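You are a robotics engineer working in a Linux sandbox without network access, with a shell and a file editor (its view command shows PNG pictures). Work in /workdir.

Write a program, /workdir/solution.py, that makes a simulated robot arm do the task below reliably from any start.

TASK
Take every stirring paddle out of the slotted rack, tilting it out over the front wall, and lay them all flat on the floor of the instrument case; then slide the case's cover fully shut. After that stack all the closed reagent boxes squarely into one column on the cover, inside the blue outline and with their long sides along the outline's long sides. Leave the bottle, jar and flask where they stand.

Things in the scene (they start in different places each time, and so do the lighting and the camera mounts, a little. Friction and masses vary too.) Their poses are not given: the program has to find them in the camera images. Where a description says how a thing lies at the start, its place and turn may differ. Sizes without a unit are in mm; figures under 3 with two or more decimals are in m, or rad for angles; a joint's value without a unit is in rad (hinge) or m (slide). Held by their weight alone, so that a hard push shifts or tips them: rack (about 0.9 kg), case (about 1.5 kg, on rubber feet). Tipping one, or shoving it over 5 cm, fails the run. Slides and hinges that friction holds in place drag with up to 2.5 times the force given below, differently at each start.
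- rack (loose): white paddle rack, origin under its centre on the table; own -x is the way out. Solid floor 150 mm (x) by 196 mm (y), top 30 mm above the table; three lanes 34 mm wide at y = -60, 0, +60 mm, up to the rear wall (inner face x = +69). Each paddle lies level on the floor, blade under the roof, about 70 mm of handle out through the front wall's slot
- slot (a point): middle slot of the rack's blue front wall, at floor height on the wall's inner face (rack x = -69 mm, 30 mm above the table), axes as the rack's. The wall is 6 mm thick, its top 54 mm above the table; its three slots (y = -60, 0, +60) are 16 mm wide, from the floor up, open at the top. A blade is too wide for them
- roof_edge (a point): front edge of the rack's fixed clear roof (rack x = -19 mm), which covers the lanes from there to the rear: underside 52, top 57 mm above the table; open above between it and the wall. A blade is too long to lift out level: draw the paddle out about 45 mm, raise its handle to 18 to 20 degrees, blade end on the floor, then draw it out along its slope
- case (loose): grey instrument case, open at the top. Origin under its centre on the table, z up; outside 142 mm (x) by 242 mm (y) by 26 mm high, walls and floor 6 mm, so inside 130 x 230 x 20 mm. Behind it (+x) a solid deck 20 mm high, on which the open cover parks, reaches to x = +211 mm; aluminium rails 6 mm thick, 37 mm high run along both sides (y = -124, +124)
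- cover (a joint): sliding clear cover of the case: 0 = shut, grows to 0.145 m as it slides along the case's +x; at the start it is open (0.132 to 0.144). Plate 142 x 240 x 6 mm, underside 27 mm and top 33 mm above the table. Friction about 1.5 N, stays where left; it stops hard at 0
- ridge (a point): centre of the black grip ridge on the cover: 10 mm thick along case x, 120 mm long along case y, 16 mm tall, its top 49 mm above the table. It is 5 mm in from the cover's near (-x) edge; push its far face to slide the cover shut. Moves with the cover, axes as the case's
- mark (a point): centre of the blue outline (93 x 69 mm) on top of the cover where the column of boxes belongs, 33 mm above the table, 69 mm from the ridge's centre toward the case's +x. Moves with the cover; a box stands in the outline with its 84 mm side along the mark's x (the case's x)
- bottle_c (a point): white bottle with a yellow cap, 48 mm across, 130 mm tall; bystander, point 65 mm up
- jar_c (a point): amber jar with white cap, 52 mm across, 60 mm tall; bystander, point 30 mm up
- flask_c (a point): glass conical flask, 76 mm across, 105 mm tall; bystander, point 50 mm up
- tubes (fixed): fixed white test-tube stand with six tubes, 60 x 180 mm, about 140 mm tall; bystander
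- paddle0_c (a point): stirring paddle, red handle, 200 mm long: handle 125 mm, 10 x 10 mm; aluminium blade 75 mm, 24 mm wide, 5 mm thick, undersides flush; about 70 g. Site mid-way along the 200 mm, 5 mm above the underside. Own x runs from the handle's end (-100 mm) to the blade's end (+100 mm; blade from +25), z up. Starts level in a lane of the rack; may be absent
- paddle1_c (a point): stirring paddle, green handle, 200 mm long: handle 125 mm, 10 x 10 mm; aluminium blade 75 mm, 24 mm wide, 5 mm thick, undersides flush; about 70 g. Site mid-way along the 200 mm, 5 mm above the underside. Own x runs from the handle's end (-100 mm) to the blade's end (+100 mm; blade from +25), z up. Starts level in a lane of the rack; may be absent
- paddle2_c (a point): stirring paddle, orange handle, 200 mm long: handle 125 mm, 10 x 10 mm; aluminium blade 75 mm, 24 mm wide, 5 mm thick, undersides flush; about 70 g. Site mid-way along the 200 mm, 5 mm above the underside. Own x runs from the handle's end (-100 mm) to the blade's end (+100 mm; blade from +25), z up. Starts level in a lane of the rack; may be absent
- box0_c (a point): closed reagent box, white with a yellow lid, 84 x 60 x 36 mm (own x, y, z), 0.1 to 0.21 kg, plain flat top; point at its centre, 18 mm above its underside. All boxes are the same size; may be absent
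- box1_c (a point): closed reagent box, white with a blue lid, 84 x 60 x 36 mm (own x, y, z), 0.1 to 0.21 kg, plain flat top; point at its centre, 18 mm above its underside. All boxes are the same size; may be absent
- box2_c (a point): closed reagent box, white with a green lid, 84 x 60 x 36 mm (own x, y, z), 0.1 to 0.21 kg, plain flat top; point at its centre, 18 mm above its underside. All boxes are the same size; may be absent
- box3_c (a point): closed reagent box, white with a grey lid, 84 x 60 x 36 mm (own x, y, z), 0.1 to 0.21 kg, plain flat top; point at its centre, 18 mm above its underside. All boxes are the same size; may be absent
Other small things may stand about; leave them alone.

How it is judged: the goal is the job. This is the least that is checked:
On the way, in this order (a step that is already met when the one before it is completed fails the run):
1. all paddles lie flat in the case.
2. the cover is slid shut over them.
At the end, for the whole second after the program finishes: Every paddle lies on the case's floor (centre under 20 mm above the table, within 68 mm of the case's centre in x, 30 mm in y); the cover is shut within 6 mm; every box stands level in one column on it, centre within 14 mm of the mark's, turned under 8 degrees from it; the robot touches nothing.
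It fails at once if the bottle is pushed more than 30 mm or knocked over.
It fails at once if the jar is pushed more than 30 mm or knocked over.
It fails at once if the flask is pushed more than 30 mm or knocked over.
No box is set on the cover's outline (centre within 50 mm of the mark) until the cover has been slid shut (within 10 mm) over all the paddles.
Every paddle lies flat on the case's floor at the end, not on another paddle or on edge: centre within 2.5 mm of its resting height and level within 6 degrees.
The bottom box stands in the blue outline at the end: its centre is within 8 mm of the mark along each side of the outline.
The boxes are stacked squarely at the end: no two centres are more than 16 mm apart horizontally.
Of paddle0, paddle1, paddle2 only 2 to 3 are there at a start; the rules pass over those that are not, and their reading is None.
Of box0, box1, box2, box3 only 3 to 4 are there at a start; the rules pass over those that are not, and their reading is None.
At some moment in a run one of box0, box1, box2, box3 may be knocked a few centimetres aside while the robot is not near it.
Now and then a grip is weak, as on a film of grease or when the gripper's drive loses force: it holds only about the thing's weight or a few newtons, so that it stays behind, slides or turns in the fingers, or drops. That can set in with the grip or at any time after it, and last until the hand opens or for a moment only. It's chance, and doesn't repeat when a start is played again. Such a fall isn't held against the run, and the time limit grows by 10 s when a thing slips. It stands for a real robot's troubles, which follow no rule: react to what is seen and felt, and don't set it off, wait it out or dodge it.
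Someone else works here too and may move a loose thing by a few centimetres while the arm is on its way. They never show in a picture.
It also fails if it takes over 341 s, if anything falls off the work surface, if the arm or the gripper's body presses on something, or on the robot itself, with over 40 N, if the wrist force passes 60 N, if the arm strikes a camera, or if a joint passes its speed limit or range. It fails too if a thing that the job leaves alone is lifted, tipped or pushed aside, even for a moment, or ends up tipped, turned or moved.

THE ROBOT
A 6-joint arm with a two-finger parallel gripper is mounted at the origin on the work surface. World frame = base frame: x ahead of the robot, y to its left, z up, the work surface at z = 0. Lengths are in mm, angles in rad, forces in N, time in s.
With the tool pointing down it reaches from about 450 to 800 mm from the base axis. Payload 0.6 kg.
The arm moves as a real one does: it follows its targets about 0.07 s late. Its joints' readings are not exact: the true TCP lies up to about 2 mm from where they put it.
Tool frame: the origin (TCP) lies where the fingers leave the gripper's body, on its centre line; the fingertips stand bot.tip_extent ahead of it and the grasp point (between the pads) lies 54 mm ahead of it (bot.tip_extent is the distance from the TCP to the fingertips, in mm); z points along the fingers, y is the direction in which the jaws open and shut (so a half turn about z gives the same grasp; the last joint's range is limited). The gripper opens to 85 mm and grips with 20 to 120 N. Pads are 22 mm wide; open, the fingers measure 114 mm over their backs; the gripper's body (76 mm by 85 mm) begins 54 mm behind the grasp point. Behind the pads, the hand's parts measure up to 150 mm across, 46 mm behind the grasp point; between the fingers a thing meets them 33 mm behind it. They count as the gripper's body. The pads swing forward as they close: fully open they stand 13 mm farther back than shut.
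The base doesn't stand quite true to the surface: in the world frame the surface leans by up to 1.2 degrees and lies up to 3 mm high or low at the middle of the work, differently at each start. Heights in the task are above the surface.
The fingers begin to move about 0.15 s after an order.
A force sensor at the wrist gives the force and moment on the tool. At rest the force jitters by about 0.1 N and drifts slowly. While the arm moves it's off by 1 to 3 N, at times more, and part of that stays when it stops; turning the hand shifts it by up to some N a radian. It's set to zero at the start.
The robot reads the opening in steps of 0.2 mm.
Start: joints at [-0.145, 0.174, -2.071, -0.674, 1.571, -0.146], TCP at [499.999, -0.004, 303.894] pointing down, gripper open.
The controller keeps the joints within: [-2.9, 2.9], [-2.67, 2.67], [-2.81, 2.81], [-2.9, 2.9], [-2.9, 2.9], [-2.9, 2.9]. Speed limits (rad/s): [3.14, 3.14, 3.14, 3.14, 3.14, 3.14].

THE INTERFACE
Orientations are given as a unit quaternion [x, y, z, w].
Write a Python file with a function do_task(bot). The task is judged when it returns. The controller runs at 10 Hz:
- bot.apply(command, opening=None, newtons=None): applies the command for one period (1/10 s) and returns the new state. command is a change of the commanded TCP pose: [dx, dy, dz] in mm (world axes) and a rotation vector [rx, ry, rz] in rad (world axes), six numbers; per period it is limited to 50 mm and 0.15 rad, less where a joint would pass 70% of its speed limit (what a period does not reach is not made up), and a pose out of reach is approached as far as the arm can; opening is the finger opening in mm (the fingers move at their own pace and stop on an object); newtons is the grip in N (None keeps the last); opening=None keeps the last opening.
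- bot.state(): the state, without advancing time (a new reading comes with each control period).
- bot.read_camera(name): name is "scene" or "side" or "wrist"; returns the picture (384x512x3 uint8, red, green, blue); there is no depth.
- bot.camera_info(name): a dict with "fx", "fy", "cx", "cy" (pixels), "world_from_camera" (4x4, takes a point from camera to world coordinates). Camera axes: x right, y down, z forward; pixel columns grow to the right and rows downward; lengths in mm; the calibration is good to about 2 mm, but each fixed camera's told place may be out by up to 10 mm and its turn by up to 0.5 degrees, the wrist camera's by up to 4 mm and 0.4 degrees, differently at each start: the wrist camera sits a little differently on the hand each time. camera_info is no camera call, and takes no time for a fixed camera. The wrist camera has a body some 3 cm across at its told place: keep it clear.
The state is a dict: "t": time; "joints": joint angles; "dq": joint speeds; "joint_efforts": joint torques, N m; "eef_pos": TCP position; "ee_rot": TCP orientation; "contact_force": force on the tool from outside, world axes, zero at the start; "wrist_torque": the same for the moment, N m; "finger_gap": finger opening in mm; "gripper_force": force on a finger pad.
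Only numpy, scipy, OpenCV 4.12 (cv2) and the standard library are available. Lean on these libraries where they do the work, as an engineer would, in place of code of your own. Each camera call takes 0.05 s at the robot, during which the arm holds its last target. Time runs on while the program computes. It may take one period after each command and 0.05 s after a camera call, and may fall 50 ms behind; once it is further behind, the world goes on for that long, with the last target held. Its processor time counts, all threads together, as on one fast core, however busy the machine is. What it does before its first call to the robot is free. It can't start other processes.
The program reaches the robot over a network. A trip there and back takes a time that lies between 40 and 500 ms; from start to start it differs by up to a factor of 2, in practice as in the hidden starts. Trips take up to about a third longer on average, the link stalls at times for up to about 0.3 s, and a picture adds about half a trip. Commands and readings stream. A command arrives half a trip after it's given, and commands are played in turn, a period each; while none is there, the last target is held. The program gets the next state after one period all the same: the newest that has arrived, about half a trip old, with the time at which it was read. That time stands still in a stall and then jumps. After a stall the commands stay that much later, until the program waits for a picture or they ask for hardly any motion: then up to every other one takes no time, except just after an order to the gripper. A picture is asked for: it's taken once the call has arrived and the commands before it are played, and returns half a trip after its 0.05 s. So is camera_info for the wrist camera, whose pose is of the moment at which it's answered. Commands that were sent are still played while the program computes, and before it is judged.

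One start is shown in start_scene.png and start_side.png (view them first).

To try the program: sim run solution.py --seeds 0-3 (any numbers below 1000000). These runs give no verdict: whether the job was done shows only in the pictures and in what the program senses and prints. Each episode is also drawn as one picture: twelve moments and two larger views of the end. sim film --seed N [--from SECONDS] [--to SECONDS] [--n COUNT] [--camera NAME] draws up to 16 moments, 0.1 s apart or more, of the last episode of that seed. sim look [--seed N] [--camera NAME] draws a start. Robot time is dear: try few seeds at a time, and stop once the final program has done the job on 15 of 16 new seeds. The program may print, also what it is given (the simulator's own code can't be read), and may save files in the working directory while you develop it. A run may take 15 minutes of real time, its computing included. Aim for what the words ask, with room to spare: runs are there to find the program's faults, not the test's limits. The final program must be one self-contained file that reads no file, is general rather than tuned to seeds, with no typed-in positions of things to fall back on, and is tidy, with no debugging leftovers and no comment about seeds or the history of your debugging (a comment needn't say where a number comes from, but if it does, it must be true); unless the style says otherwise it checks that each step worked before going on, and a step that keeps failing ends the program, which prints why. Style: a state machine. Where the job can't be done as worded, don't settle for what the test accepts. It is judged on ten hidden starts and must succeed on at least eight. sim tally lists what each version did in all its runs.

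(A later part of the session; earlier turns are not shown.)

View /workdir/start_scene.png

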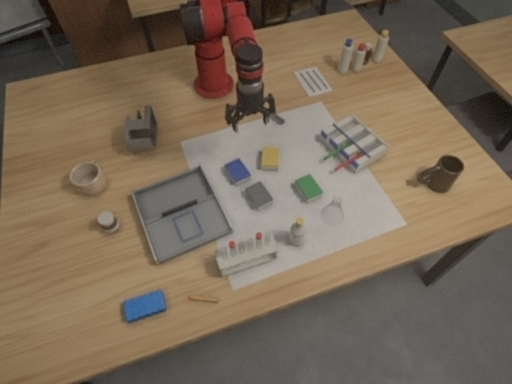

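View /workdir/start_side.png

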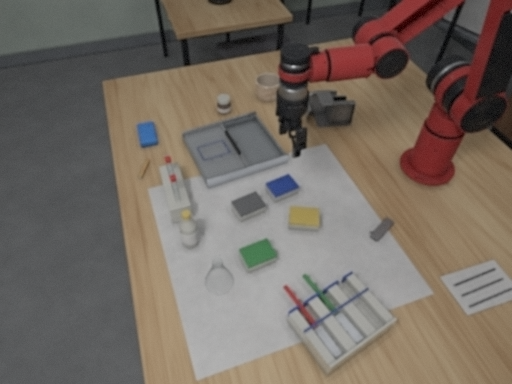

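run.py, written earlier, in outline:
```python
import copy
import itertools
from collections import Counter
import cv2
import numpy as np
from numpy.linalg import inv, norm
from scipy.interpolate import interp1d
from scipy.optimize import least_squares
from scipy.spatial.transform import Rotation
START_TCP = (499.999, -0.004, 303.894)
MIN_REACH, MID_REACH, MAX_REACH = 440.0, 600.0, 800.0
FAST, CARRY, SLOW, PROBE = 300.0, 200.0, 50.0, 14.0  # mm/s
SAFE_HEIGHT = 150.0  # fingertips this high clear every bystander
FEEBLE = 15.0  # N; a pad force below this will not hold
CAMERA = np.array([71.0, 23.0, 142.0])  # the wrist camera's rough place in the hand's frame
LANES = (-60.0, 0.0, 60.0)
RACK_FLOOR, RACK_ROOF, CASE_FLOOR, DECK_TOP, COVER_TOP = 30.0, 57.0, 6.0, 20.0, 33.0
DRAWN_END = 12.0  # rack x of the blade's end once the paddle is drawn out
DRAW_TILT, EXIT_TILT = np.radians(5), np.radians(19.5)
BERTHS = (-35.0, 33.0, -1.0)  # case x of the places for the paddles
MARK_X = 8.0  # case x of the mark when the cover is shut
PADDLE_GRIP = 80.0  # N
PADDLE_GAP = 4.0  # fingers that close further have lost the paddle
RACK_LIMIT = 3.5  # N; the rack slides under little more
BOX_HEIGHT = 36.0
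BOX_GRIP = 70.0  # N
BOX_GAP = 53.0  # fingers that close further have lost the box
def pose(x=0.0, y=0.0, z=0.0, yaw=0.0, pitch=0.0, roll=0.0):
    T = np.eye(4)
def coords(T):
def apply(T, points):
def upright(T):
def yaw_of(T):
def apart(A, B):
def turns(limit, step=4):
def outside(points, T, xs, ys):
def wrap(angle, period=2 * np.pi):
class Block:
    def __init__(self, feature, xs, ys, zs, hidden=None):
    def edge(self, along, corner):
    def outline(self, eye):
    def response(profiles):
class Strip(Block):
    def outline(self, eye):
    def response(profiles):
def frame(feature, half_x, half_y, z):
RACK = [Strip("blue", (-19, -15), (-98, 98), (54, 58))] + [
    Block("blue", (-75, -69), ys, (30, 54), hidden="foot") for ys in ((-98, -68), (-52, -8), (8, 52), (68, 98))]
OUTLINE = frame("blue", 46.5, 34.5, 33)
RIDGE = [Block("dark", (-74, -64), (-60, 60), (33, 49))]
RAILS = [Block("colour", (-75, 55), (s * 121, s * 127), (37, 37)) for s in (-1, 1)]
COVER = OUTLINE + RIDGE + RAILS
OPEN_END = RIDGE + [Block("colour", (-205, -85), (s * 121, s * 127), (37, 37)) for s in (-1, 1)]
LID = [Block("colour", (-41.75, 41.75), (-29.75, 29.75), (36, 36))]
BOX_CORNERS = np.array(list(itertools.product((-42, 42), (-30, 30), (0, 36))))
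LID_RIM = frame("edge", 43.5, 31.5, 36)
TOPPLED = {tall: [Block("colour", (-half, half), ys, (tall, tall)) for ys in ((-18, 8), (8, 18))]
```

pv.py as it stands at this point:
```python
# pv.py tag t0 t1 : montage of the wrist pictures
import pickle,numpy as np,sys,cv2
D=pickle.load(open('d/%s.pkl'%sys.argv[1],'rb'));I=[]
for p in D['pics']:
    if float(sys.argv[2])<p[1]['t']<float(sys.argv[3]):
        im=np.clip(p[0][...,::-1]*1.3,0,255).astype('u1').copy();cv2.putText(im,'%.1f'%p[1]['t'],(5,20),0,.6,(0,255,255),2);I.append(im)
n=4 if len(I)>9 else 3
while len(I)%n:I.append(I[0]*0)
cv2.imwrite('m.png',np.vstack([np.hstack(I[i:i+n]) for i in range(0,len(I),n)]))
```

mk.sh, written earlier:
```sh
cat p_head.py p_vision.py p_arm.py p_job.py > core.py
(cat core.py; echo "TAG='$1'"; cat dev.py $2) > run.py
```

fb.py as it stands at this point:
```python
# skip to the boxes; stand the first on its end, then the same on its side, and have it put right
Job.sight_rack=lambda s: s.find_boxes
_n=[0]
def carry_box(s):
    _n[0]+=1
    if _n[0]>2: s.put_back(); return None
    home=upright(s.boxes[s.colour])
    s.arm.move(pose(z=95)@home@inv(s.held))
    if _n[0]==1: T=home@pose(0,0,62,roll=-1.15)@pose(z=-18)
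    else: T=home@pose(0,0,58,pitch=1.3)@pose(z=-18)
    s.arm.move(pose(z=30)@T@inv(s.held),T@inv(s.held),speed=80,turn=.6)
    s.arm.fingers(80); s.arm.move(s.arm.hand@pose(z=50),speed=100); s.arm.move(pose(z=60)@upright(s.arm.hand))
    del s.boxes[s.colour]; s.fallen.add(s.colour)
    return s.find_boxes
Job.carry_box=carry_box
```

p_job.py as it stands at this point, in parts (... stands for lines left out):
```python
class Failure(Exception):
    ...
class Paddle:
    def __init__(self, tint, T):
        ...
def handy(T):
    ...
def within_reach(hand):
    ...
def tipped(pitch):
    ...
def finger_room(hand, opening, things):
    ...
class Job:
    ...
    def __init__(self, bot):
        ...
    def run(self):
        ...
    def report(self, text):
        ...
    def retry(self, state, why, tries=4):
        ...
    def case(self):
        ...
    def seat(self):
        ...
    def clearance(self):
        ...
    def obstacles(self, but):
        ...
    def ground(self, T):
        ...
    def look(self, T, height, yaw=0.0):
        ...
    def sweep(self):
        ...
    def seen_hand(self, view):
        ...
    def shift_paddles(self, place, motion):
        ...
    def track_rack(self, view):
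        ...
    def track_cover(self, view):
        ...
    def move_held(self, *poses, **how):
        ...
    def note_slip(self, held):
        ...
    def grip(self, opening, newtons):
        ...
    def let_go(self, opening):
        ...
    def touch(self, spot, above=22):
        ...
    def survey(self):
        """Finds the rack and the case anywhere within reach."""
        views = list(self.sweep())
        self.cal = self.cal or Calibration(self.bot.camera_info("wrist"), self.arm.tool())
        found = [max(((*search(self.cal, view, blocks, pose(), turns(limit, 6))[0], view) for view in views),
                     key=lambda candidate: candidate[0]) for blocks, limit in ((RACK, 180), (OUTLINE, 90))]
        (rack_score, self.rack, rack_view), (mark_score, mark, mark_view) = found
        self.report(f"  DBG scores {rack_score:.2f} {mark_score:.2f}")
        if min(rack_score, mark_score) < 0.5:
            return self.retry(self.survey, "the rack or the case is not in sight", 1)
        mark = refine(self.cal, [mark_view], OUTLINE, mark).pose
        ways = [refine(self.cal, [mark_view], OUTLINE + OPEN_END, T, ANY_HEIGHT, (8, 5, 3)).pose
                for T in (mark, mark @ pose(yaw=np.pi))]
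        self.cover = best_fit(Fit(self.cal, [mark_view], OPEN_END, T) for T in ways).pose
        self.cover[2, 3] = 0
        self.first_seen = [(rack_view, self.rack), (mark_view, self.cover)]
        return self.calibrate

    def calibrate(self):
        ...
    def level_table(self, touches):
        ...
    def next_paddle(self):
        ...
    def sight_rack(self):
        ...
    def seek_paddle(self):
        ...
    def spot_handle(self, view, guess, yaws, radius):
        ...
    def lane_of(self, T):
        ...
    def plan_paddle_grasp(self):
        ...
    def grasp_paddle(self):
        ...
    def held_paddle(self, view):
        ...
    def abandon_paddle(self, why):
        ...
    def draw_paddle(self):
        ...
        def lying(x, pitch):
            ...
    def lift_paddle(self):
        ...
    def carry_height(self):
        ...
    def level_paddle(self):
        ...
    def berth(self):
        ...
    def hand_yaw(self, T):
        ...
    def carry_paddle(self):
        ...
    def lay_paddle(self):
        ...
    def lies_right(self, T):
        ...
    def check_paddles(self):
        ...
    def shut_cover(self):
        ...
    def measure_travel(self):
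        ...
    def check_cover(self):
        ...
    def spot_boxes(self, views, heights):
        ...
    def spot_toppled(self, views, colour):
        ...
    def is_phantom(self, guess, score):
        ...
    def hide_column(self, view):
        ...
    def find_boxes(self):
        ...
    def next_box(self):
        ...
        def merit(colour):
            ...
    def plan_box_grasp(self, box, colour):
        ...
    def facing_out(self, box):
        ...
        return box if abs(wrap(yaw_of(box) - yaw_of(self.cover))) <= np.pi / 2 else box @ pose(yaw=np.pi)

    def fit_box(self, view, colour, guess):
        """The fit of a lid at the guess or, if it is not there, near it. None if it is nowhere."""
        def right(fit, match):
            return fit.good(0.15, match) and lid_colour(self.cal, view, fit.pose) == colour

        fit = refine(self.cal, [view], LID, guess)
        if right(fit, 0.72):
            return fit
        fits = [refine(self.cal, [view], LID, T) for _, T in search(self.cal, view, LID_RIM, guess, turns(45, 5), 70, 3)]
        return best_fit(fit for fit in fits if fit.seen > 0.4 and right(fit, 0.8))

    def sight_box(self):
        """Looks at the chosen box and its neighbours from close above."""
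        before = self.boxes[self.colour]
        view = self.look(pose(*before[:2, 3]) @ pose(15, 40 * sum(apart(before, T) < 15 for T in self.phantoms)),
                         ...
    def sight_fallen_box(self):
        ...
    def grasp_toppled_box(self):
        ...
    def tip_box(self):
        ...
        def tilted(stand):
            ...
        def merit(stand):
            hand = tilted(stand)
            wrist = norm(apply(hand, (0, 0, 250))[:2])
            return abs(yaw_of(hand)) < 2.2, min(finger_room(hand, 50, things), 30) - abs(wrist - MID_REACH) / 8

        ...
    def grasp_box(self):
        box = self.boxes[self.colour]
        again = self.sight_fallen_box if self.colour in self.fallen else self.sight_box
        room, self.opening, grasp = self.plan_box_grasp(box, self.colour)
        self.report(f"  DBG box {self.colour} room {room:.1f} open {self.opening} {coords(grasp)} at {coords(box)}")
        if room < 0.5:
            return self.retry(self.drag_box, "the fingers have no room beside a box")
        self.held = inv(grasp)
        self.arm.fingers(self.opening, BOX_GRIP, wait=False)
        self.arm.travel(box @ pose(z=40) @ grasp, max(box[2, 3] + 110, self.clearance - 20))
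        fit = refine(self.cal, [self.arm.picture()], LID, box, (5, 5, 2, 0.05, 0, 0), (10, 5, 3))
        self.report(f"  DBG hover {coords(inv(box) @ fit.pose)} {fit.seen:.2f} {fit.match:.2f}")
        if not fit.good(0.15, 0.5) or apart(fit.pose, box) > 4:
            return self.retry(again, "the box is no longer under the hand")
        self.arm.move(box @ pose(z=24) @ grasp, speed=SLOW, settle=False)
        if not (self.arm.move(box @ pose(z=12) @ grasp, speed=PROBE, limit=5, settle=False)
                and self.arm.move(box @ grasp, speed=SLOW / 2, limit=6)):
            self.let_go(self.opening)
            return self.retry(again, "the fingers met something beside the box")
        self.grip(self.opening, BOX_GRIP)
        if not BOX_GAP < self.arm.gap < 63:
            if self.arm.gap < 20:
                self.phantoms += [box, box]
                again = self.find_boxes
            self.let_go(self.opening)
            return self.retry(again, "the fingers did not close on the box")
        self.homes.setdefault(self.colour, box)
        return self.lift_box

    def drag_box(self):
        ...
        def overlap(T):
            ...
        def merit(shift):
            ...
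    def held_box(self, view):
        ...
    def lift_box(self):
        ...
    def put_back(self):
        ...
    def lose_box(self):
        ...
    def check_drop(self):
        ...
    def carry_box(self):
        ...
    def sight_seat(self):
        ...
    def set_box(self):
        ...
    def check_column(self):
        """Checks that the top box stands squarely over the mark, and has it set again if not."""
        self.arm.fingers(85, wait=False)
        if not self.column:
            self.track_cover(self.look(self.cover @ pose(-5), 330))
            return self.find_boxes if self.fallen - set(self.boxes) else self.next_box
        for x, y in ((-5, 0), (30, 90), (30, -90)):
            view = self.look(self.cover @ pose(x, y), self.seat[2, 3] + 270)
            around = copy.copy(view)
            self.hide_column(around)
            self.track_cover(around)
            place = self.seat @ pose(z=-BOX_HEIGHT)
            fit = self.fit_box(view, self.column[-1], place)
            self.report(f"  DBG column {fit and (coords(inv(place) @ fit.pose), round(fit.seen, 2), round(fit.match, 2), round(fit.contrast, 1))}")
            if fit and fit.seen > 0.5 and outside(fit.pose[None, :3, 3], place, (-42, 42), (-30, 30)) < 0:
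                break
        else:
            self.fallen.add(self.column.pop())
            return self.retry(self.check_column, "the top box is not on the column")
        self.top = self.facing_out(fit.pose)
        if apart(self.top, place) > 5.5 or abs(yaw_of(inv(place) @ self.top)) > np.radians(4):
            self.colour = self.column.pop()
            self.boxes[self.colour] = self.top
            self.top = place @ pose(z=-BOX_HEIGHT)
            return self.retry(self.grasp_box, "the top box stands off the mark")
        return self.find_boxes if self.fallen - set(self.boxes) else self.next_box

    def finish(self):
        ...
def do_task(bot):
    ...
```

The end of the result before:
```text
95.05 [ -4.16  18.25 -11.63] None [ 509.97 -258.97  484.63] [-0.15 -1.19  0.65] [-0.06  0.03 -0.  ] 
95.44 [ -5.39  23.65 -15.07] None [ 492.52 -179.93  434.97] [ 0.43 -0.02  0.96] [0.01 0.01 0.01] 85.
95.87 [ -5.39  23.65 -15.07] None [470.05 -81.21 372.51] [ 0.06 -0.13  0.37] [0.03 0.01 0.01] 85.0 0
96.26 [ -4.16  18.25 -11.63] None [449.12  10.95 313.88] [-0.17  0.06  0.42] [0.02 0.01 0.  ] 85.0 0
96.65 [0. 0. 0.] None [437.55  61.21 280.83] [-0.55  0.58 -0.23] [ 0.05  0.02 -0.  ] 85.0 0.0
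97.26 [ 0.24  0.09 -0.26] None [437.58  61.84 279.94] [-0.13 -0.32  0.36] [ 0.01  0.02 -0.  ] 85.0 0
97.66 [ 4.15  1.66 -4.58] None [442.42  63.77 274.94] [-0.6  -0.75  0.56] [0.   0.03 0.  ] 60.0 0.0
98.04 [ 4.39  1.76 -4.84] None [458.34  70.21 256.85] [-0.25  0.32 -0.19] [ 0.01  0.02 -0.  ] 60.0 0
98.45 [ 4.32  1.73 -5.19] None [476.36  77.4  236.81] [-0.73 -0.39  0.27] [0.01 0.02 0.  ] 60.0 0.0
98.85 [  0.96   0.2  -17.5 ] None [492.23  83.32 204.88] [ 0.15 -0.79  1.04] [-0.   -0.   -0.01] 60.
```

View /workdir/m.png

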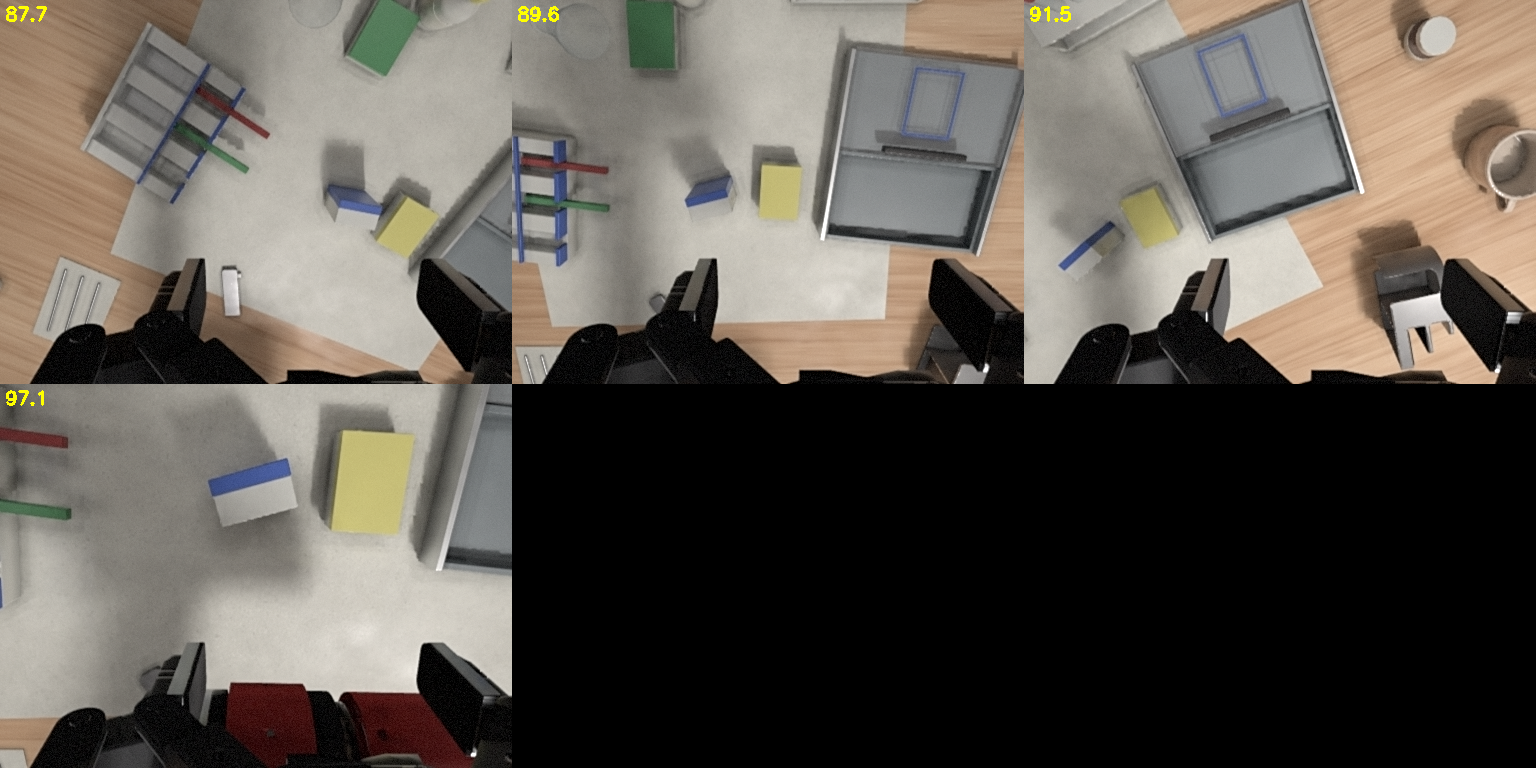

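```bash
cd /workdir; python3 - <<'E'
import pickle,glob,numpy as np
np.set_printoptions(precision=2,suppress=True)
Q=np.vstack([[s['joints'] for c,o,n,s in pickle.load(open(f,'rb'))['log']] for f in glob.glob('d/[cdef]_*.pkl')])
print(Q.min(0),Q.max(0))
E
sed -i 's/abs(wrist - MID_REACH) \/ 8/abs(wrist - 560) \/ 6/' p_job.py
python3 - <<'E'
s=open('/workdir/fb.py').read()
s=s.replace("T=home@pose(0,0,62,roll=-1.15)@pose(z=-18)","T=pose(home[0,3],home[1,3],66,0.2,roll=-1.4)@pose(z=-18)")
s=s.replace("T=home@pose(0,0,58,pitch=1.3)@pose(z=-18)","T=pose(home[0,3],home[1,3],58,1.6,pitch=1.3)@pose(z=-18)")
open('/workdir/fb.py','w').write(s)
E
sh mk.sh g "fb.py"; python3 -c "import run" && sim run run.py --seeds 11 > g1.txt; grep -v "DBG spot" g1.txt | cut -c1-160
```

```text
[-1.11 -0.49 -2.67 -1.86  1.23 -2.5 ] [ 1.08  1.54 -0.28  0.09  1.75  2.34]
seed 11: ran (140.97 s, 6.69 s of it while the program computed)
  peaks (forces smoothed over 0.04 s; joint_speed as a share of its limit): {'wrist_N': 30.9, 'joint_speed': 0.7}; upsets: ['box2 knocked at 25.7 s']
  printed:
    tag g_95230
       0.0 s  survey
       6.3 s    DBG scores 0.76 0.86
       6.3 s  calibrate
      33.4 s    DBG cal (0, 0) [1.32 0.22 0.12 0.27 0.11 0.25] [ 3.28  0.23 -0.  ]
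      33.4 s    DBG felt minus seen: 3.8 2.4; cover open 143.0 mm
      33.4 s  <lambda>
      33.4 s  find_boxes
      40.2 s  next_box
      40.2 s  sight_box
      43.4 s  grasp_box
      43.4 s    DBG box blue room 9.0 open 78 [ 0.  0. 10.  0.  0.  0.] at [484.35  95.17   0.     0.32   0.     0.  ]
      45.3 s    DBG hover [-0.41 -0.34 -0.41  0.    0.    0.  ] 1.00 0.99
      49.3 s  lift_box
      50.6 s    DBG held box [-0.1  -0.56 -0.91  0.    0.    0.  ] f=81
      50.6 s  carry_box
      59.9 s  find_boxes
      65.9 s  next_box
      65.9 s  sight_fallen_box
      70.3 s    DBG fallen [491.09  66.74   0.04   0.27  -0.01  -0.01] 1.00 0.99 17.2
      70.3 s  grasp_box
      70.3 s    DBG box blue room 9.0 open 78 [24.  0. 10.  0.  0.  0.] at [491.09  66.74   0.04   0.27  -0.01  -0.01]
      72.4 s    DBG hover [-0.67 -0.15 -0.34  0.    0.    0.  ] 0.76 1.00
      76.4 s  lift_box
      77.6 s    DBG held box [ 0.   -0.06 -0.24  0.    0.    0.  ] f=80
      77.6 s  carry_box
      86.6 s  find_boxes
      92.8 s  grasp_toppled_box
     103.6 s  tip_box
     111.3 s    a box had to be tipped lid up
     111.3 s  sight_box
     113.5 s  grasp_box
     113.5 s    DBG box blue room 9.0 open 78 [ 0.  0. 10.  0.  0.  0.] at [485.31  93.08   0.    -1.27   0.     0.  ]
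     116.2 s    DBG hover [ 5.46 -0.37 -0.16  0.    0.    0.  ] 1.00 1.00
     116.2 s    the box is no longer under the hand
     116.2 s  sight_box
     118.7 s  grasp_box
     118.7 s    DBG box blue room 9.0 open 78 [ 0.  0. 10.  0.  0.  0.] at [485.8   92.83   0.    -1.27   0.     0.  ]
     121.3 s    DBG hover [ 5.19 -0.77 -0.07  0.    0.    0.  ] 1.00 1.00
     121.3 s    the box is no longer under the hand
     121.3 s  sight_box
     123.8 s  grasp_box
     123.8 s    DBG box blue room 9.0 open 78 [ 0.  0. 10.  0.  0.  0.] at [485.68  92.87   0.    -1.27   0.     0.  ]
     126.5 s    DBG hover [ 5.22 -0.66 -0.1   0.01  0.    0.  ] 1.00 1.00
     126.5 s    the box is no longer under the hand
     126.5 s  sight_box
     129.0 s  grasp_box
     129.0 s    DBG box blue room 9.0 open 78 [ 0.  0. 10.  0.  0.  0.] at [485.72  92.92   0.    -1.27   0.     0.  ]
     131.6 s    DBG hover [ 5.2  -0.78 -0.13  0.    0.    0.  ] 1.00 1.00
     131.6 s    the box is no longer under the hand
     131.6 s  sight_box
     134.2 s  grasp_box
     134.2 s    DBG box blue room 9.0 open 78 [ 0.  0. 10.  0.  0.  0.] at [485.85  92.53   0.    -1.27   0.     0.  ]
     137.0 s    DBG hover [ 4.89 -0.63  0.07  0.01  0.    0.  ] 1.00 1.00
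     137.0 s    the box is no longer under the hand
     137.0 s  giving up: the box is no longer under the hand
seed 11 drawn, picture: /workdir/pics/film_36_11.png
1 run
```

```bash
cd /workdir; python3 - <<'E'
import pickle,glob,numpy as np
np.set_printoptions(precision=2,suppress=True,linewidth=150)
for f in sorted(glob.glob('d/[cdefg]_*.pkl')):
    L=[s for c,o,n,s in pickle.load(open(f,'rb'))['log']]
    s=max(L,key=lambda s:s['joints'][2]); print(f,round(s['t'],1),s['joints'],s['eef_pos'])
L=[s for c,o,n,s in pickle.load(open('d/g_95230.pkl','rb'))['log']]
for t in (43.4,45.3,70.3,72.4,108,113.5,116.2):
    s=min(L,key=lambda s:abs(s['t']-t));print(t,s['joints'],s['eef_pos'])
E
sed -n '/^seed 11/,$p' e1.txt | grep -E "DBG (cover|hover|lies|rack)"; python3 pv.py g_95230 100 122
```

View /workdir/m.png

```text
d/c_18037.pkl 7.0 [ 0.29  0.24 -1.28  0.05  1.57 -0.16] [535.47 236.42 492.61]
d/c_23731.pkl 7.0 [ 0.29  0.24 -1.28  0.05  1.57 -0.16] [535.46 236.45 492.6 ]
d/c_27100.pkl 168.2 [-0.16  0.26 -1.23  0.09  1.57 -0.16] [589.59 -21.31 496.06]
d/c_37495.pkl 122.5 [ 0.3   0.25 -1.25  0.07  1.57 -0.16] [537.53 238.56 495.55]
d/c_6975.pkl 7.2 [ 0.29  0.24 -1.28  0.05  1.57 -0.16] [535.47 236.43 492.6 ]
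d/c_92929.pkl 7.3 [ 0.29  0.24 -1.28  0.05  1.57 -0.16] [535.46 236.45 492.6 ]
d/d_18037.pkl 7.0 [ 0.29  0.24 -1.28  0.05  1.57 -0.16] [535.47 236.42 492.61]
d/d_27100.pkl 7.3 [ 0.29  0.24 -1.28  0.05  1.57 -0.16] [535.47 236.44 492.6 ]
d/d_28432.pkl 6.8 [ 0.29  0.24 -1.28  0.05  1.57 -0.16] [535.47 236.43 492.6 ]
d/d_52140.pkl 55.9 [-0.44  1.54 -0.28 -0.26  1.57  1.2 ] [ 795.88 -290.12   71.81]
d/d_92929.pkl 7.3 [ 0.29  0.24 -1.28  0.05  1.57 -0.16] [535.46 236.45 492.6 ]
d/e_26766.pkl 127.7 [-0.61  0.26 -1.23  0.08  1.57 -0.16] [ 522.47 -275.56  494.49]
d/e_27100.pkl 183.2 [-0.54  0.52 -1.22 -0.16  1.57 -2.06] [ 611.36 -279.07  388.88]
d/e_28432.pkl 183.7 [-0.55  0.53 -1.21 -0.17  1.56 -2.25] [ 608.47 -293.02  388.55]
d/e_52140.pkl 170.0 [ 0.29  0.25 -1.27  0.06  1.57 -0.16] [536.29 237.35 492.73]
d/e_92929.pkl 7.3 [ 0.29  0.24 -1.28  0.05  1.57 -0.16] [535.46 236.45 492.6 ]
d/e_95230.pkl 7.5 [ 0.29  0.24 -1.28  0.05  1.57 -0.16] [535.46 236.44 492.6 ]
d/f_27100.pkl 122.8 [-0.16  0.26 -1.23  0.09  1.57 -0.16] [589.49 -21.22 496.14]
d/g_27100.pkl 267.3 [-0.54  0.52 -1.22 -0.16  1.57 -2.06] [ 611.41 -279.34  388.88]
d/g_52140.pkl 187.1 [ 0.29  0.25 -1.27  0.06  1.57 -0.16] [536.67 237.47 492.71]
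d/g_95230.pkl 7.6 [ 0.29  0.24 -1.28  0.05  1.57 -0.16] [535.46 236.44 492.6 ]
43.4 [ 0.01  0.23 -2.4  -1.07  1.56  0.01] [431.55  74.29 230.81]
45.3 [ 0.05  0.72 -2.28 -1.44  1.56 -0.27] [483.21  96.23 118.2 ]
70.3 [ 0.05  0.24 -2.34 -1.03  1.56  0.05] [442.94  95.46 235.6 ]
72.4 [ 0.01  0.74 -2.2  -1.39  1.56 -0.27] [511.41  74.36 118.99]
108 [-0.22  0.63 -2.07 -0.73  2.15 -0.67] [497.83  51.42 116.02]
113.5 [ 0.01  0.23 -2.4  -1.07  1.56  0.01] [431.46  74.67 230.77]
116.2 [ 0.05  0.72 -2.27 -1.43  1.56  1.31] [484.27  94.13 118.26]
      35.6 s    DBG rack [ 0.71 -1.1  -0.  ] 0.90 1.00 1.00 8.6
      37.1 s    DBG hover [-0.13  0.14  0.    0.    0.    0.  ] 0.84 1.00 open 30 x -58
      51.8 s    DBG cover [ 1.62 -0.02  0.  ] 0.57 0.82 13.6
      59.0 s    DBG cover [-0.51  0.16  0.  ] 0.64 0.98 15.3
      59.0 s    DBG lies [-34.42  -1.27   6.     1.58   0.     0.  ] 0.90 1.00 blade 1.00 1.00
      61.9 s    DBG rack [0.08 0.21 0.  ] 0.95 1.00 1.00 8.3
      63.5 s    DBG hover [-0.17 -0.3   0.    0.    0.    0.  ] 0.88 1.00 open 30 x -55
      78.0 s    DBG cover [ 0.59 -0.21  0.  ] 0.56 0.84 14.2
      85.0 s    DBG cover [-0.79  0.26  0.  ] 0.64 0.99 15.3
      85.0 s    DBG lies [-34.47  -0.82   6.     1.58   0.     0.  ] 0.85 1.00 blade 1.00 1.00
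      85.0 s    DBG lies [34.45 -0.91  6.    1.58  0.    0.  ] 0.82 0.98 blade 1.00 1.00
      87.6 s    DBG cover [-0.28 -0.42 -0.01] 0.95 0.96 15.4
      99.8 s    DBG cover [-1.99  0.02  0.  ] 0.76 0.95 15.4
     111.6 s    DBG hover [-0.56 -0.22 -0.52  0.01  0.    0.  ] 1.00 0.99
     125.6 s    DBG cover [ 0.12  0.44 -0.  ] 1.00 0.91 15.4
     129.0 s    DBG hover [-0.73 -0.24 -0.83 -0.01  0.    0.  ] 1.00 0.99
     142.3 s    DBG cover [ 0.06  0.47 -0.  ] 1.00 0.88 15.0
     146.9 s    DBG hover [-0.2  -0.3  -0.54 -0.    0.    0.  ] 0.97 1.00
     161.9 s    DBG cover [ 0.98  0.52 -0.  ] 0.88 0.91 16.3
     175.4 s    DBG cover [-0.58  0.29  0.  ] 0.45 0.95 18.1
```

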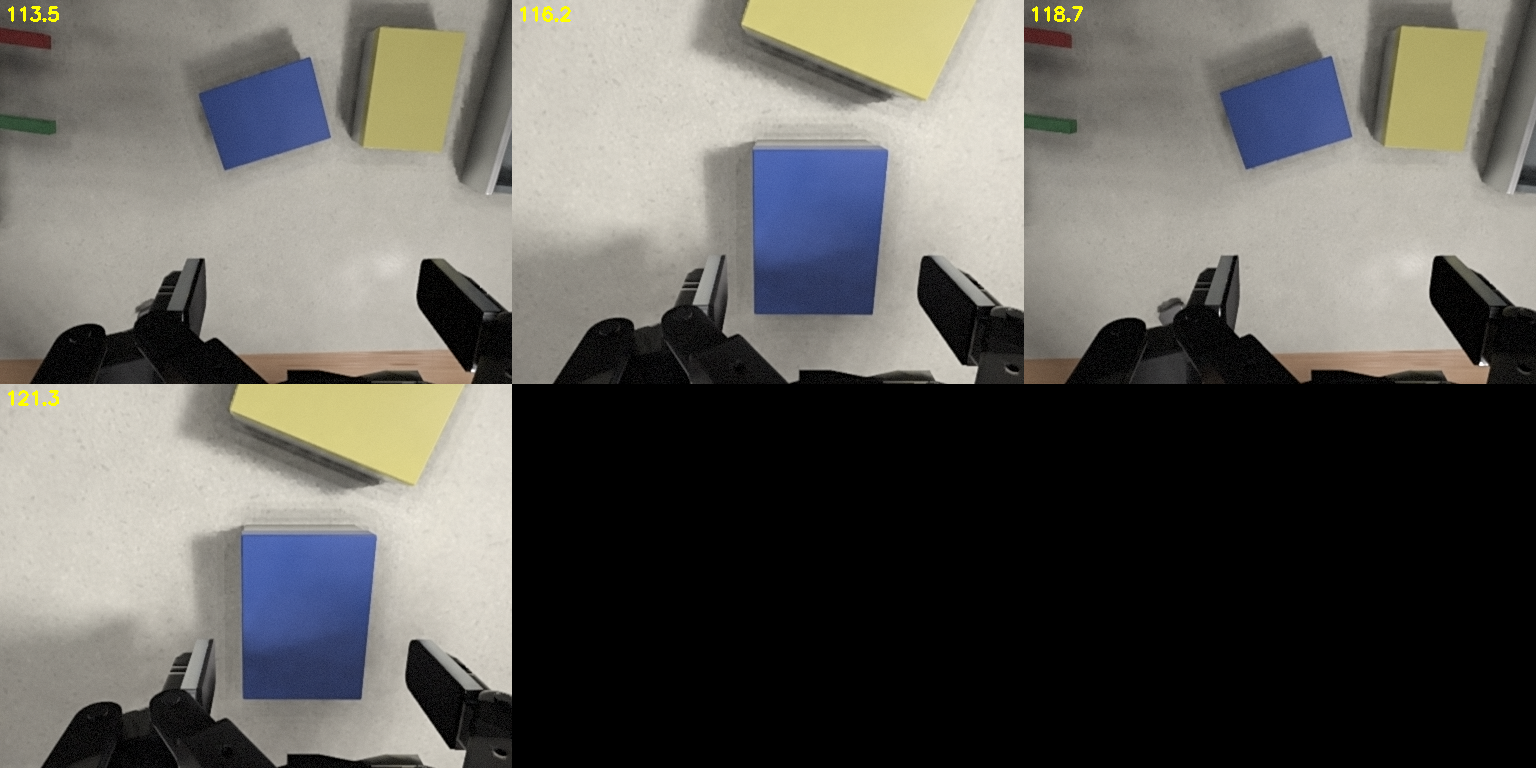

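```bash
cd /workdir; cat > t9.py <<'E'
exec(open('off.py').read())
D,cal=load('g_95230')
G=pose(485.3,93,0,-1.27)
for t in (113.5,116.2,118.7,121.3):
    v,j=pic(D,t)
    for sp in (FLAT,ANY_HEIGHT):
        f=refine(cal,[v],LID,G,sp,(10,5,3)); print(t,coords(f.pose),f.match,coords(inv(cal.table)@v.tool)[:4])
    f=refine(cal,[v],LID,j['boxes']['yellow'],FLAT,(10,5,3)); print('   yellow',coords(f.pose),f.match,f.seen)
for f in sorted(glob.glob('d/[cde]_*.pkl')):
  D,_=load(f[2:-4]); P=D['pics']
  idx=[i for i,p in enumerate(P[:-2]) if all(q[1]['eef_pos'][2]>470 for q in P[i:i+3]) and p[1]['t']<60]
  for i in idx:
    cal=Calibration(D['info'],tool(P[2][1]))
    views=[View(p[0],tool(p[1])) for p in P[i:i+3]]
    sc,mark,mv=max(((*search(cal,v,OUTLINE,pose(),turns(90,6))[0],v) for v in views),key=lambda c:c[0])
    mark=refine(cal,[mv],OUTLINE,mark).pose
    ways=[refine(cal,[mv],OUTLINE+OPEN_END,T,ANY_HEIGHT,(8,5,3)).pose for T in (mark,mark@pose(yaw=np.pi))]
    F=[Fit(cal,[mv],OPEN_END,T) for T in ways];R=[Fit(cal,[mv],RIDGE,T) for T in ways]
    dark=[np.median(patch(cal,mv,'dark',T,(-72,-66),(-50,50),49)) if patch(cal,mv,'dark',T,(-72,-66),(-50,50),49) is not None else 0 for T in ways]
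    print(f,round(P[i][1]['t']),coords(mark)[[0,1,3]],[(round(x.seen,2),round(x.contrast,1)) for x in F],[(round(x.seen,2),round(x.contrast,1)) for x in R],dark)
E
python3 t9.py | sed 's/np.float..//g'
```

```text
113.5 [486.94  87.82   0.    -1.27   0.     0.  ] 0.9705882352941176 [434.    73.47 235.85  -0.  ]
113.5 [486.93  87.83   0.06  -1.27   0.     0.  ] 0.9852941176470589 [434.    73.47 235.85  -0.  ]
   yellow [503.75 -17.1    0.    -0.06   0.     0.  ] 1.0 1.0
116.2 [486.64  87.7    0.    -1.26   0.     0.  ] 1.0 [485.73  93.53 122.82  -1.27]
116.2 [486.61  87.73  -0.12  -1.26   0.     0.  ] 1.0 [485.73  93.53 122.82  -1.27]
   yellow [503.49 -17.37   0.    -0.06   0.     0.  ] 1.0 0.45588235294117646
118.7 [487.33  87.71   0.    -1.27   0.     0.  ] 1.0 [433.93  71.39 235.68  -0.  ]
118.7 [487.32  87.72   0.24  -1.27   0.     0.  ] 1.0 [433.93  71.39 235.68  -0.  ]
   yellow [504.22 -17.26   0.    -0.06   0.     0.  ] 1.0 1.0
121.3 [486.63  87.62   0.    -1.26   0.     0.  ] 1.0 [486.16  93.09 122.75  -1.27]
121.3 [486.62  87.64  -0.07  -1.26   0.     0.  ] 1.0 [486.16  93.09 122.75  -1.27]
   yellow [503.47 -17.38   0.    -0.05   0.     0.  ] 1.0 0.45588235294117646
d/c_18037.pkl 2 [ 639.37 -219.01   -0.14] [(1.0, (18.2)), (0.42, (6.0))] [(1.0, (17.4)), (0.85, (8.0))] [(-52.373924), (-121.76468)]
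d/c_23731.pkl 2 [ 636.73 -225.64   -0.13] [(1.0, (17.3)), (0.45, (2.4))] [(1.0, (19.4)), (0.91, (2.4))] [(-49.46514), (-117.222595)]
d/c_23731.pkl 37 [ 653.73 -235.11   -0.13] [(1.0, (18.9)), (0.38, (2.6))] [(1.0, (19.5)), (1.0, (2.3))] [(-44.958), (-104.027176)]
d/c_27100.pkl 3 [ 665.68 -246.66   -0.04] [(0.99, (16.6)), (0.37, (7.7))] [(1.0, (19.0)), (1.0, (7.6))] [(-44.51194), (-67.949554)]
d/c_37495.pkl 2 [ 643.06 -308.06   -0.09] [(0.6, (16.0)), (0.31, (5.1))] [(0.95, (13.9)), (0.68, (6.0))] [(-44.94348), (-64.88672)]
d/c_6975.pkl 2 [ 595.04 -228.94   -0.1 ] [(0.82, (15.9)), (0.6, (1.9))] [(1.0, (14.6)), (1.0, (2.2))] [(-57.776505), (-123.389885)]
d/c_92929.pkl 2 [ 585.01 -255.33    0.1 ] [(1.0, (15.1)), (0.68, (1.8))] [(1.0, (14.3)), (1.0, (1.9))] [(-46.968033), (-118.52231)]
d/d_18037.pkl 2 [ 639.37 -219.01   -0.14] [(1.0, (18.2)), (0.42, (6.0))] [(1.0, (17.4)), (0.85, (8.0))] [(-52.373924), (-121.76468)]
d/d_27100.pkl 3 [ 665.68 -246.66   -0.04] [(0.99, (16.6)), (0.37, (7.7))] [(1.0, (19.0)), (1.0, (7.6))] [(-44.51194), (-67.949554)]
d/d_27100.pkl 39 [ 665.67 -246.51   -0.04] [(0.99, (17.3)), (0.37, (8.1))] [(1.0, (19.5)), (1.0, (7.9))] [(-51.090378), (-76.24214)]
d/d_28432.pkl 2 [ 668.81 -245.76    0.13] [(0.68, (15.7)), (0.43, (6.4))] [(1.0, (14.0)), (1.0, (7.6))] [(-54.948563), (-66.200096)]
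d/d_28432.pkl 38 [ 648.76 -255.78    0.13] [(1.0, (16.5)), (0.39, (1.5))] [(1.0, (16.1)), (0.54, (2.6))] [(-61.6678), (-110.2686)]
d/d_52140.pkl 2 [ 634.56 -293.56   -0.04] [(1.0, (18.1)), (0.21, (5.7))] [(1.0, (17.1)), (0.36, (8.4))] [(-50.923187), (-84.22015)]
d/d_52140.pkl 39 [ 643.17 -282.87   -0.03] [(0.68, (17.1)), (0.36, (7.0))] [(1.0, (15.8)), (0.84, (8.1))] [(-62.02676), (-65.43146)]
d/d_92929.pkl 2 [ 585.01 -255.33    0.1 ] [(1.0, (15.1)), (0.68, (1.8))] [(1.0, (14.3)), (1.0, (1.9))] [(-46.968033), (-118.52231)]
d/d_92929.pkl 39 [ 584.65 -254.92    0.1 ] [(1.0, (15.6)), (0.68, (1.9))] [(1.0, (14.9)), (1.0, (1.9))] [(-51.255363), (-127.05129)]
d/e_26766.pkl 2 [ 632.94 -266.57    0.11] [(1.0, (16.4)), (0.44, (6.8))] [(1.0, (18.2)), (0.66, (11.6))] [(-59.800385), (-114.47687)]
d/e_27100.pkl 3 [ 665.68 -246.66   -0.04] [(0.99, (16.6)), (0.37, (7.7))] [(1.0, (19.0)), (1.0, (7.6))] [(-44.51194), (-67.949554)]
d/e_28432.pkl 2 [ 668.81 -245.76    0.13] [(0.68, (15.7)), (0.43, (6.4))] [(1.0, (14.0)), (1.0, (7.6))] [(-54.948563), (-66.200096)]
d/e_52140.pkl 2 [ 634.56 -293.56   -0.04] [(1.0, (18.1)), (0.21, (5.7))] [(1.0, (17.1)), (0.36, (8.4))] [(-50.923187), (-84.22015)]
d/e_92929.pkl 2 [ 585.01 -255.33    0.1 ] [(1.0, (15.1)), (0.68, (1.8))] [(1.0, (14.3)), (1.0, (1.9))] [(-46.968033), (-118.52231)]
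d/e_95230.pkl 2 [ 628.74 -234.12   -0.11] [(0.77, (15.2)), (0.46, (7.6))] [(1.0, (11.6)), (1.0, (9.5))] [(-50.892433), (-62.66613)]
```

```bash
cd /workdir; cat > t10.py <<'E'
exec(open('off.py').read())
D,cal=load('d_52140')
for p in D['pics']: print(round(p[1]['t'],1),p[1]['eef_pos'],None if p[2]['cover'] is None else coords(p[2]['cover'])[:4],None if p[2]['rack'] is None else coords(p[2]['rack'])[:4])
P=D['pics'];i=[k for k,p in enumerate(P) if p[1]['t']>38][0]
views=[View(p[0],tool(p[1])) for p in P[i:i+3]]
for c in (cal,Calibration(D['info'],tool(P[2][1]))):
  for mv in views:
    sc,mark=search(c,mv,OUTLINE,pose(),turns(90,6))[0]
    mark=refine(c,[mv],OUTLINE,mark).pose
    ways=[refine(c,[mv],OUTLINE+OPEN_END,T,ANY_HEIGHT,(8,5,3)).pose for T in (mark,mark@pose(yaw=np.pi))]
    print(round(sc,2),coords(mark)[:4],[(round(x.seen,2),round(float(x.contrast),1)) for x in [Fit(c,[mv],OPEN_END,T) for T in ways]])
E
python3 t10.py
```

```text
2.1 [ 517.76 -272.55  492.45] None None
4.2 [584.95 -20.14 492.66] None None
6.0 [535.46 236.26 492.72] None None
10.0 [ 540.98 -257.62  310.93] [ 633.98 -293.77    0.      0.  ] [531.46 418.06   0.     1.68]
13.8 [ 586.73 -324.52  309.96] [ 636.12 -291.91    0.     -0.07] [531.46 418.06   0.     1.68]
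22.7 [511.13 391.52 240.54] [ 635.84 -295.9     0.     -0.07] [531.46 418.06   0.     1.68]
26.6 [566.09 327.26 240.5 ] [ 635.84 -295.9     0.     -0.07] [533.24 420.25   0.     1.68]
38.6 [535.34 236.36 492.58] [ 635.84 -295.9     0.     -0.07] [533.45 418.27   0.     1.68]
40.6 [584.99 -19.68 492.67] [ 635.84 -295.9     0.     -0.07] [533.45 418.27   0.     1.68]
42.5 [ 518.22 -272.    492.64] [ 635.84 -295.9     0.     -0.07] [533.45 418.27   0.     1.68]
46.5 [ 735.77 -319.21  310.49] [ 642.72 -283.14    0.      3.14] [533.27 418.21   0.     1.68]
50.6 [ 694.07 -250.73  311.22] [ 644.72 -283.28    0.      3.07] [533.27 418.21   0.     1.68]
59.9 [513.27 391.42 240.77] [ 646.99 -279.43    0.      3.07] [533.27 418.21   0.     1.68]
63.8 [565.9  327.22 240.51] [ 646.99 -279.43    0.      3.07] [533.06 420.2    0.     1.68]
0.39 [579.44 446.3    0.     0.13] [(1.0, 3.3), (0.06, 2.7)]
0.85 [ 643.17 -282.87    0.     -0.03] [(0.68, 17.1), (0.36, 7.0)]
0.83 [ 643.84 -280.68    0.     -0.04] [(1.0, 18.2), (0.2, 2.0)]
0.39 [579.44 446.3    0.     0.13] [(1.0, 3.3), (0.06, 2.7)]
0.85 [ 643.17 -282.87    0.     -0.03] [(0.68, 17.1), (0.36, 7.0)]
0.83 [ 643.84 -280.68    0.     -0.04] [(1.0, 18.2), (0.2, 2.0)]
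```

```bash
cd /workdir; python3 - <<'E'
j=open('p_job.py').read()
def rep(a,b,n=1):
    global j
    assert j.count(a)==n,(a,j.count(a))
    j=j.replace(a,b)
a=j.index("        ways = [refine(self.cal, [mark_view]");b=j.index("        self.first_seen = [(rack_view")
j=j[:a]+'''
        def evidence(way):
            """How well ridge and rails bear out this way round of the outline."""
            poses = [refine(self.cal, [view], OUTLINE + OPEN_END, way, ANY_HEIGHT, (8, 5, 3)).pose for view in views]
            fits = [Fit(self.cal, [view], OPEN_END, T) for view, T in zip(views, poses)]
            return sum(fit.seen * fit.contrast for fit in fits)

        self.cover = max((mark, mark @ pose(yaw=np.pi)), key=evidence)
'''+j[b:]
rep('''        fit = refine(self.cal, [view], LID, guess)
        if right(fit, 0.72):
            return fit
        fits = [refine(self.cal, [view], LID, T) for _, T in search(self.cal, view, LID_RIM, guess, turns(45, 5), 70, 3)]
''','''        nearby = [guess] + [T for _, T in search(self.cal, view, LID_RIM, guess, turns(8), 14)]
        fit = best_fit(refine(self.cal, [view], LID, T) for T in nearby)
        if right(fit, 0.72):
            return fit
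        around = search(self.cal, view, LID_RIM, guess, turns(45, 5), 70, 3)
        fits = [refine(self.cal, [view], LID, T) for _, T in around]
''')
rep('''        if not fit.good(0.15, 0.5) or apart(fit.pose, box) > 4:
''','''        if fit.good(0.7, 0.9) and apart(fit.pose, box) > 4:
            self.boxes[self.colour] = fit.pose
            return self.retry(self.grasp_box, "the box lies a little aside")
        if not fit.good(0.15, 0.5) or apart(fit.pose, box) > 4:
''')
rep('''        return self.find_boxes if self.fallen - set(self.boxes) else self.next_box

    def finish''','''        return self.find_boxes if self.fallen - set(self.boxes) else self.next_box

    def finish''')
open('p_job.py','w').write(j)
E
sh mk.sh h; cat > t11.py <<'E'
exec(open('off.py').read())
class B:
    tip_extent=67
    def state(s): return dict(t=0)
J=Job(B())
for f in sorted(glob.glob('d/[eg]_*.pkl')):
  D,J.cal=load(f[2:-4]); out=[]
  for p in D['pics']:
    j=p[2]
    if j['column'] and p[1]['finger_gap']<62 and p[1]['finger_gap']>53:
        v=View(p[0],tool(p[1]));hand=inv(J.cal.table)@v.tool@inv(J.arm.tool_in_hand)
        if apart(hand,j['cover'])>50: continue
        v.hide(J.cal.project(v,hand@j['held'],BOX_CORNERS))
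        ft=J.fit_box(v,j['column'][-1],j['top']); out.append((j['column'][-1][:4],ft and round(float(apart(ft.pose,j['top'])),1)))
  print(f,out)
  P=D['pics'];cal=Calibration(D['info'],tool(P[2][1]));views=[View(p[0],tool(p[1])) for p in P[:3]]
  mark=P[3][2]['cover'];t0=time.time()
  print([round(float(sum(x.seen*x.contrast for x in [Fit(cal,[v],OPEN_END,refine(cal,[v],OUTLINE+OPEN_END,w,ANY_HEIGHT,(8,5,3)).pose) for v in views])),1) for w in (mark,mark@pose(yaw=np.pi))],time.time()-t0)
D,J.cal=load('g_95230');v,j=pic(D,118.7);print(coords(J.fit_box(v,'blue',pose(485.3,93,0,-1.27)@pose(-4)).pose))
E
python3 t11.py
```

```text
d/e_26766.pkl [('gree', 4.2), ('yell', 0.3)]
[31.1, 7.8] 0.1206510066986084
d/e_27100.pkl [('gree', 0.4), ('grey', 5.6), ('blue', 1.4)]
[33.5, 3.7] 0.12338423728942871
d/e_28432.pkl [('blue', 0.8), ('gree', 0.2), ('grey', 0.7)]
[29.7, 3.4] 0.12390923500061035
d/e_52140.pkl [('blue', 0.9), ('gree', 2.7)]
[32.5, 3.9] 0.1223294734954834
d/e_92929.pkl [('gree', 1.1), ('yell', 2.2), ('blue', 0.7)]
[25.8, 3.1] 0.11670327186584473
d/e_95230.pkl [('blue', 1.5), ('yell', 2.1)]
[29.8, 7.6] 0.1256251335144043
d/g_27100.pkl [('gree', 1.1), ('grey', 1.6), ('blue', 0.5)]
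[33.5, 3.7] 0.12251114845275879
d/g_52140.pkl [('blue', 0.4), ('gree', 6.0)]
[32.5, 3.9] 0.12516045570373535
d/g_95230.pkl []
[29.8, 7.6] 0.12383437156677246
[487.39  87.73   0.    -1.27   0.     0.  ]
```

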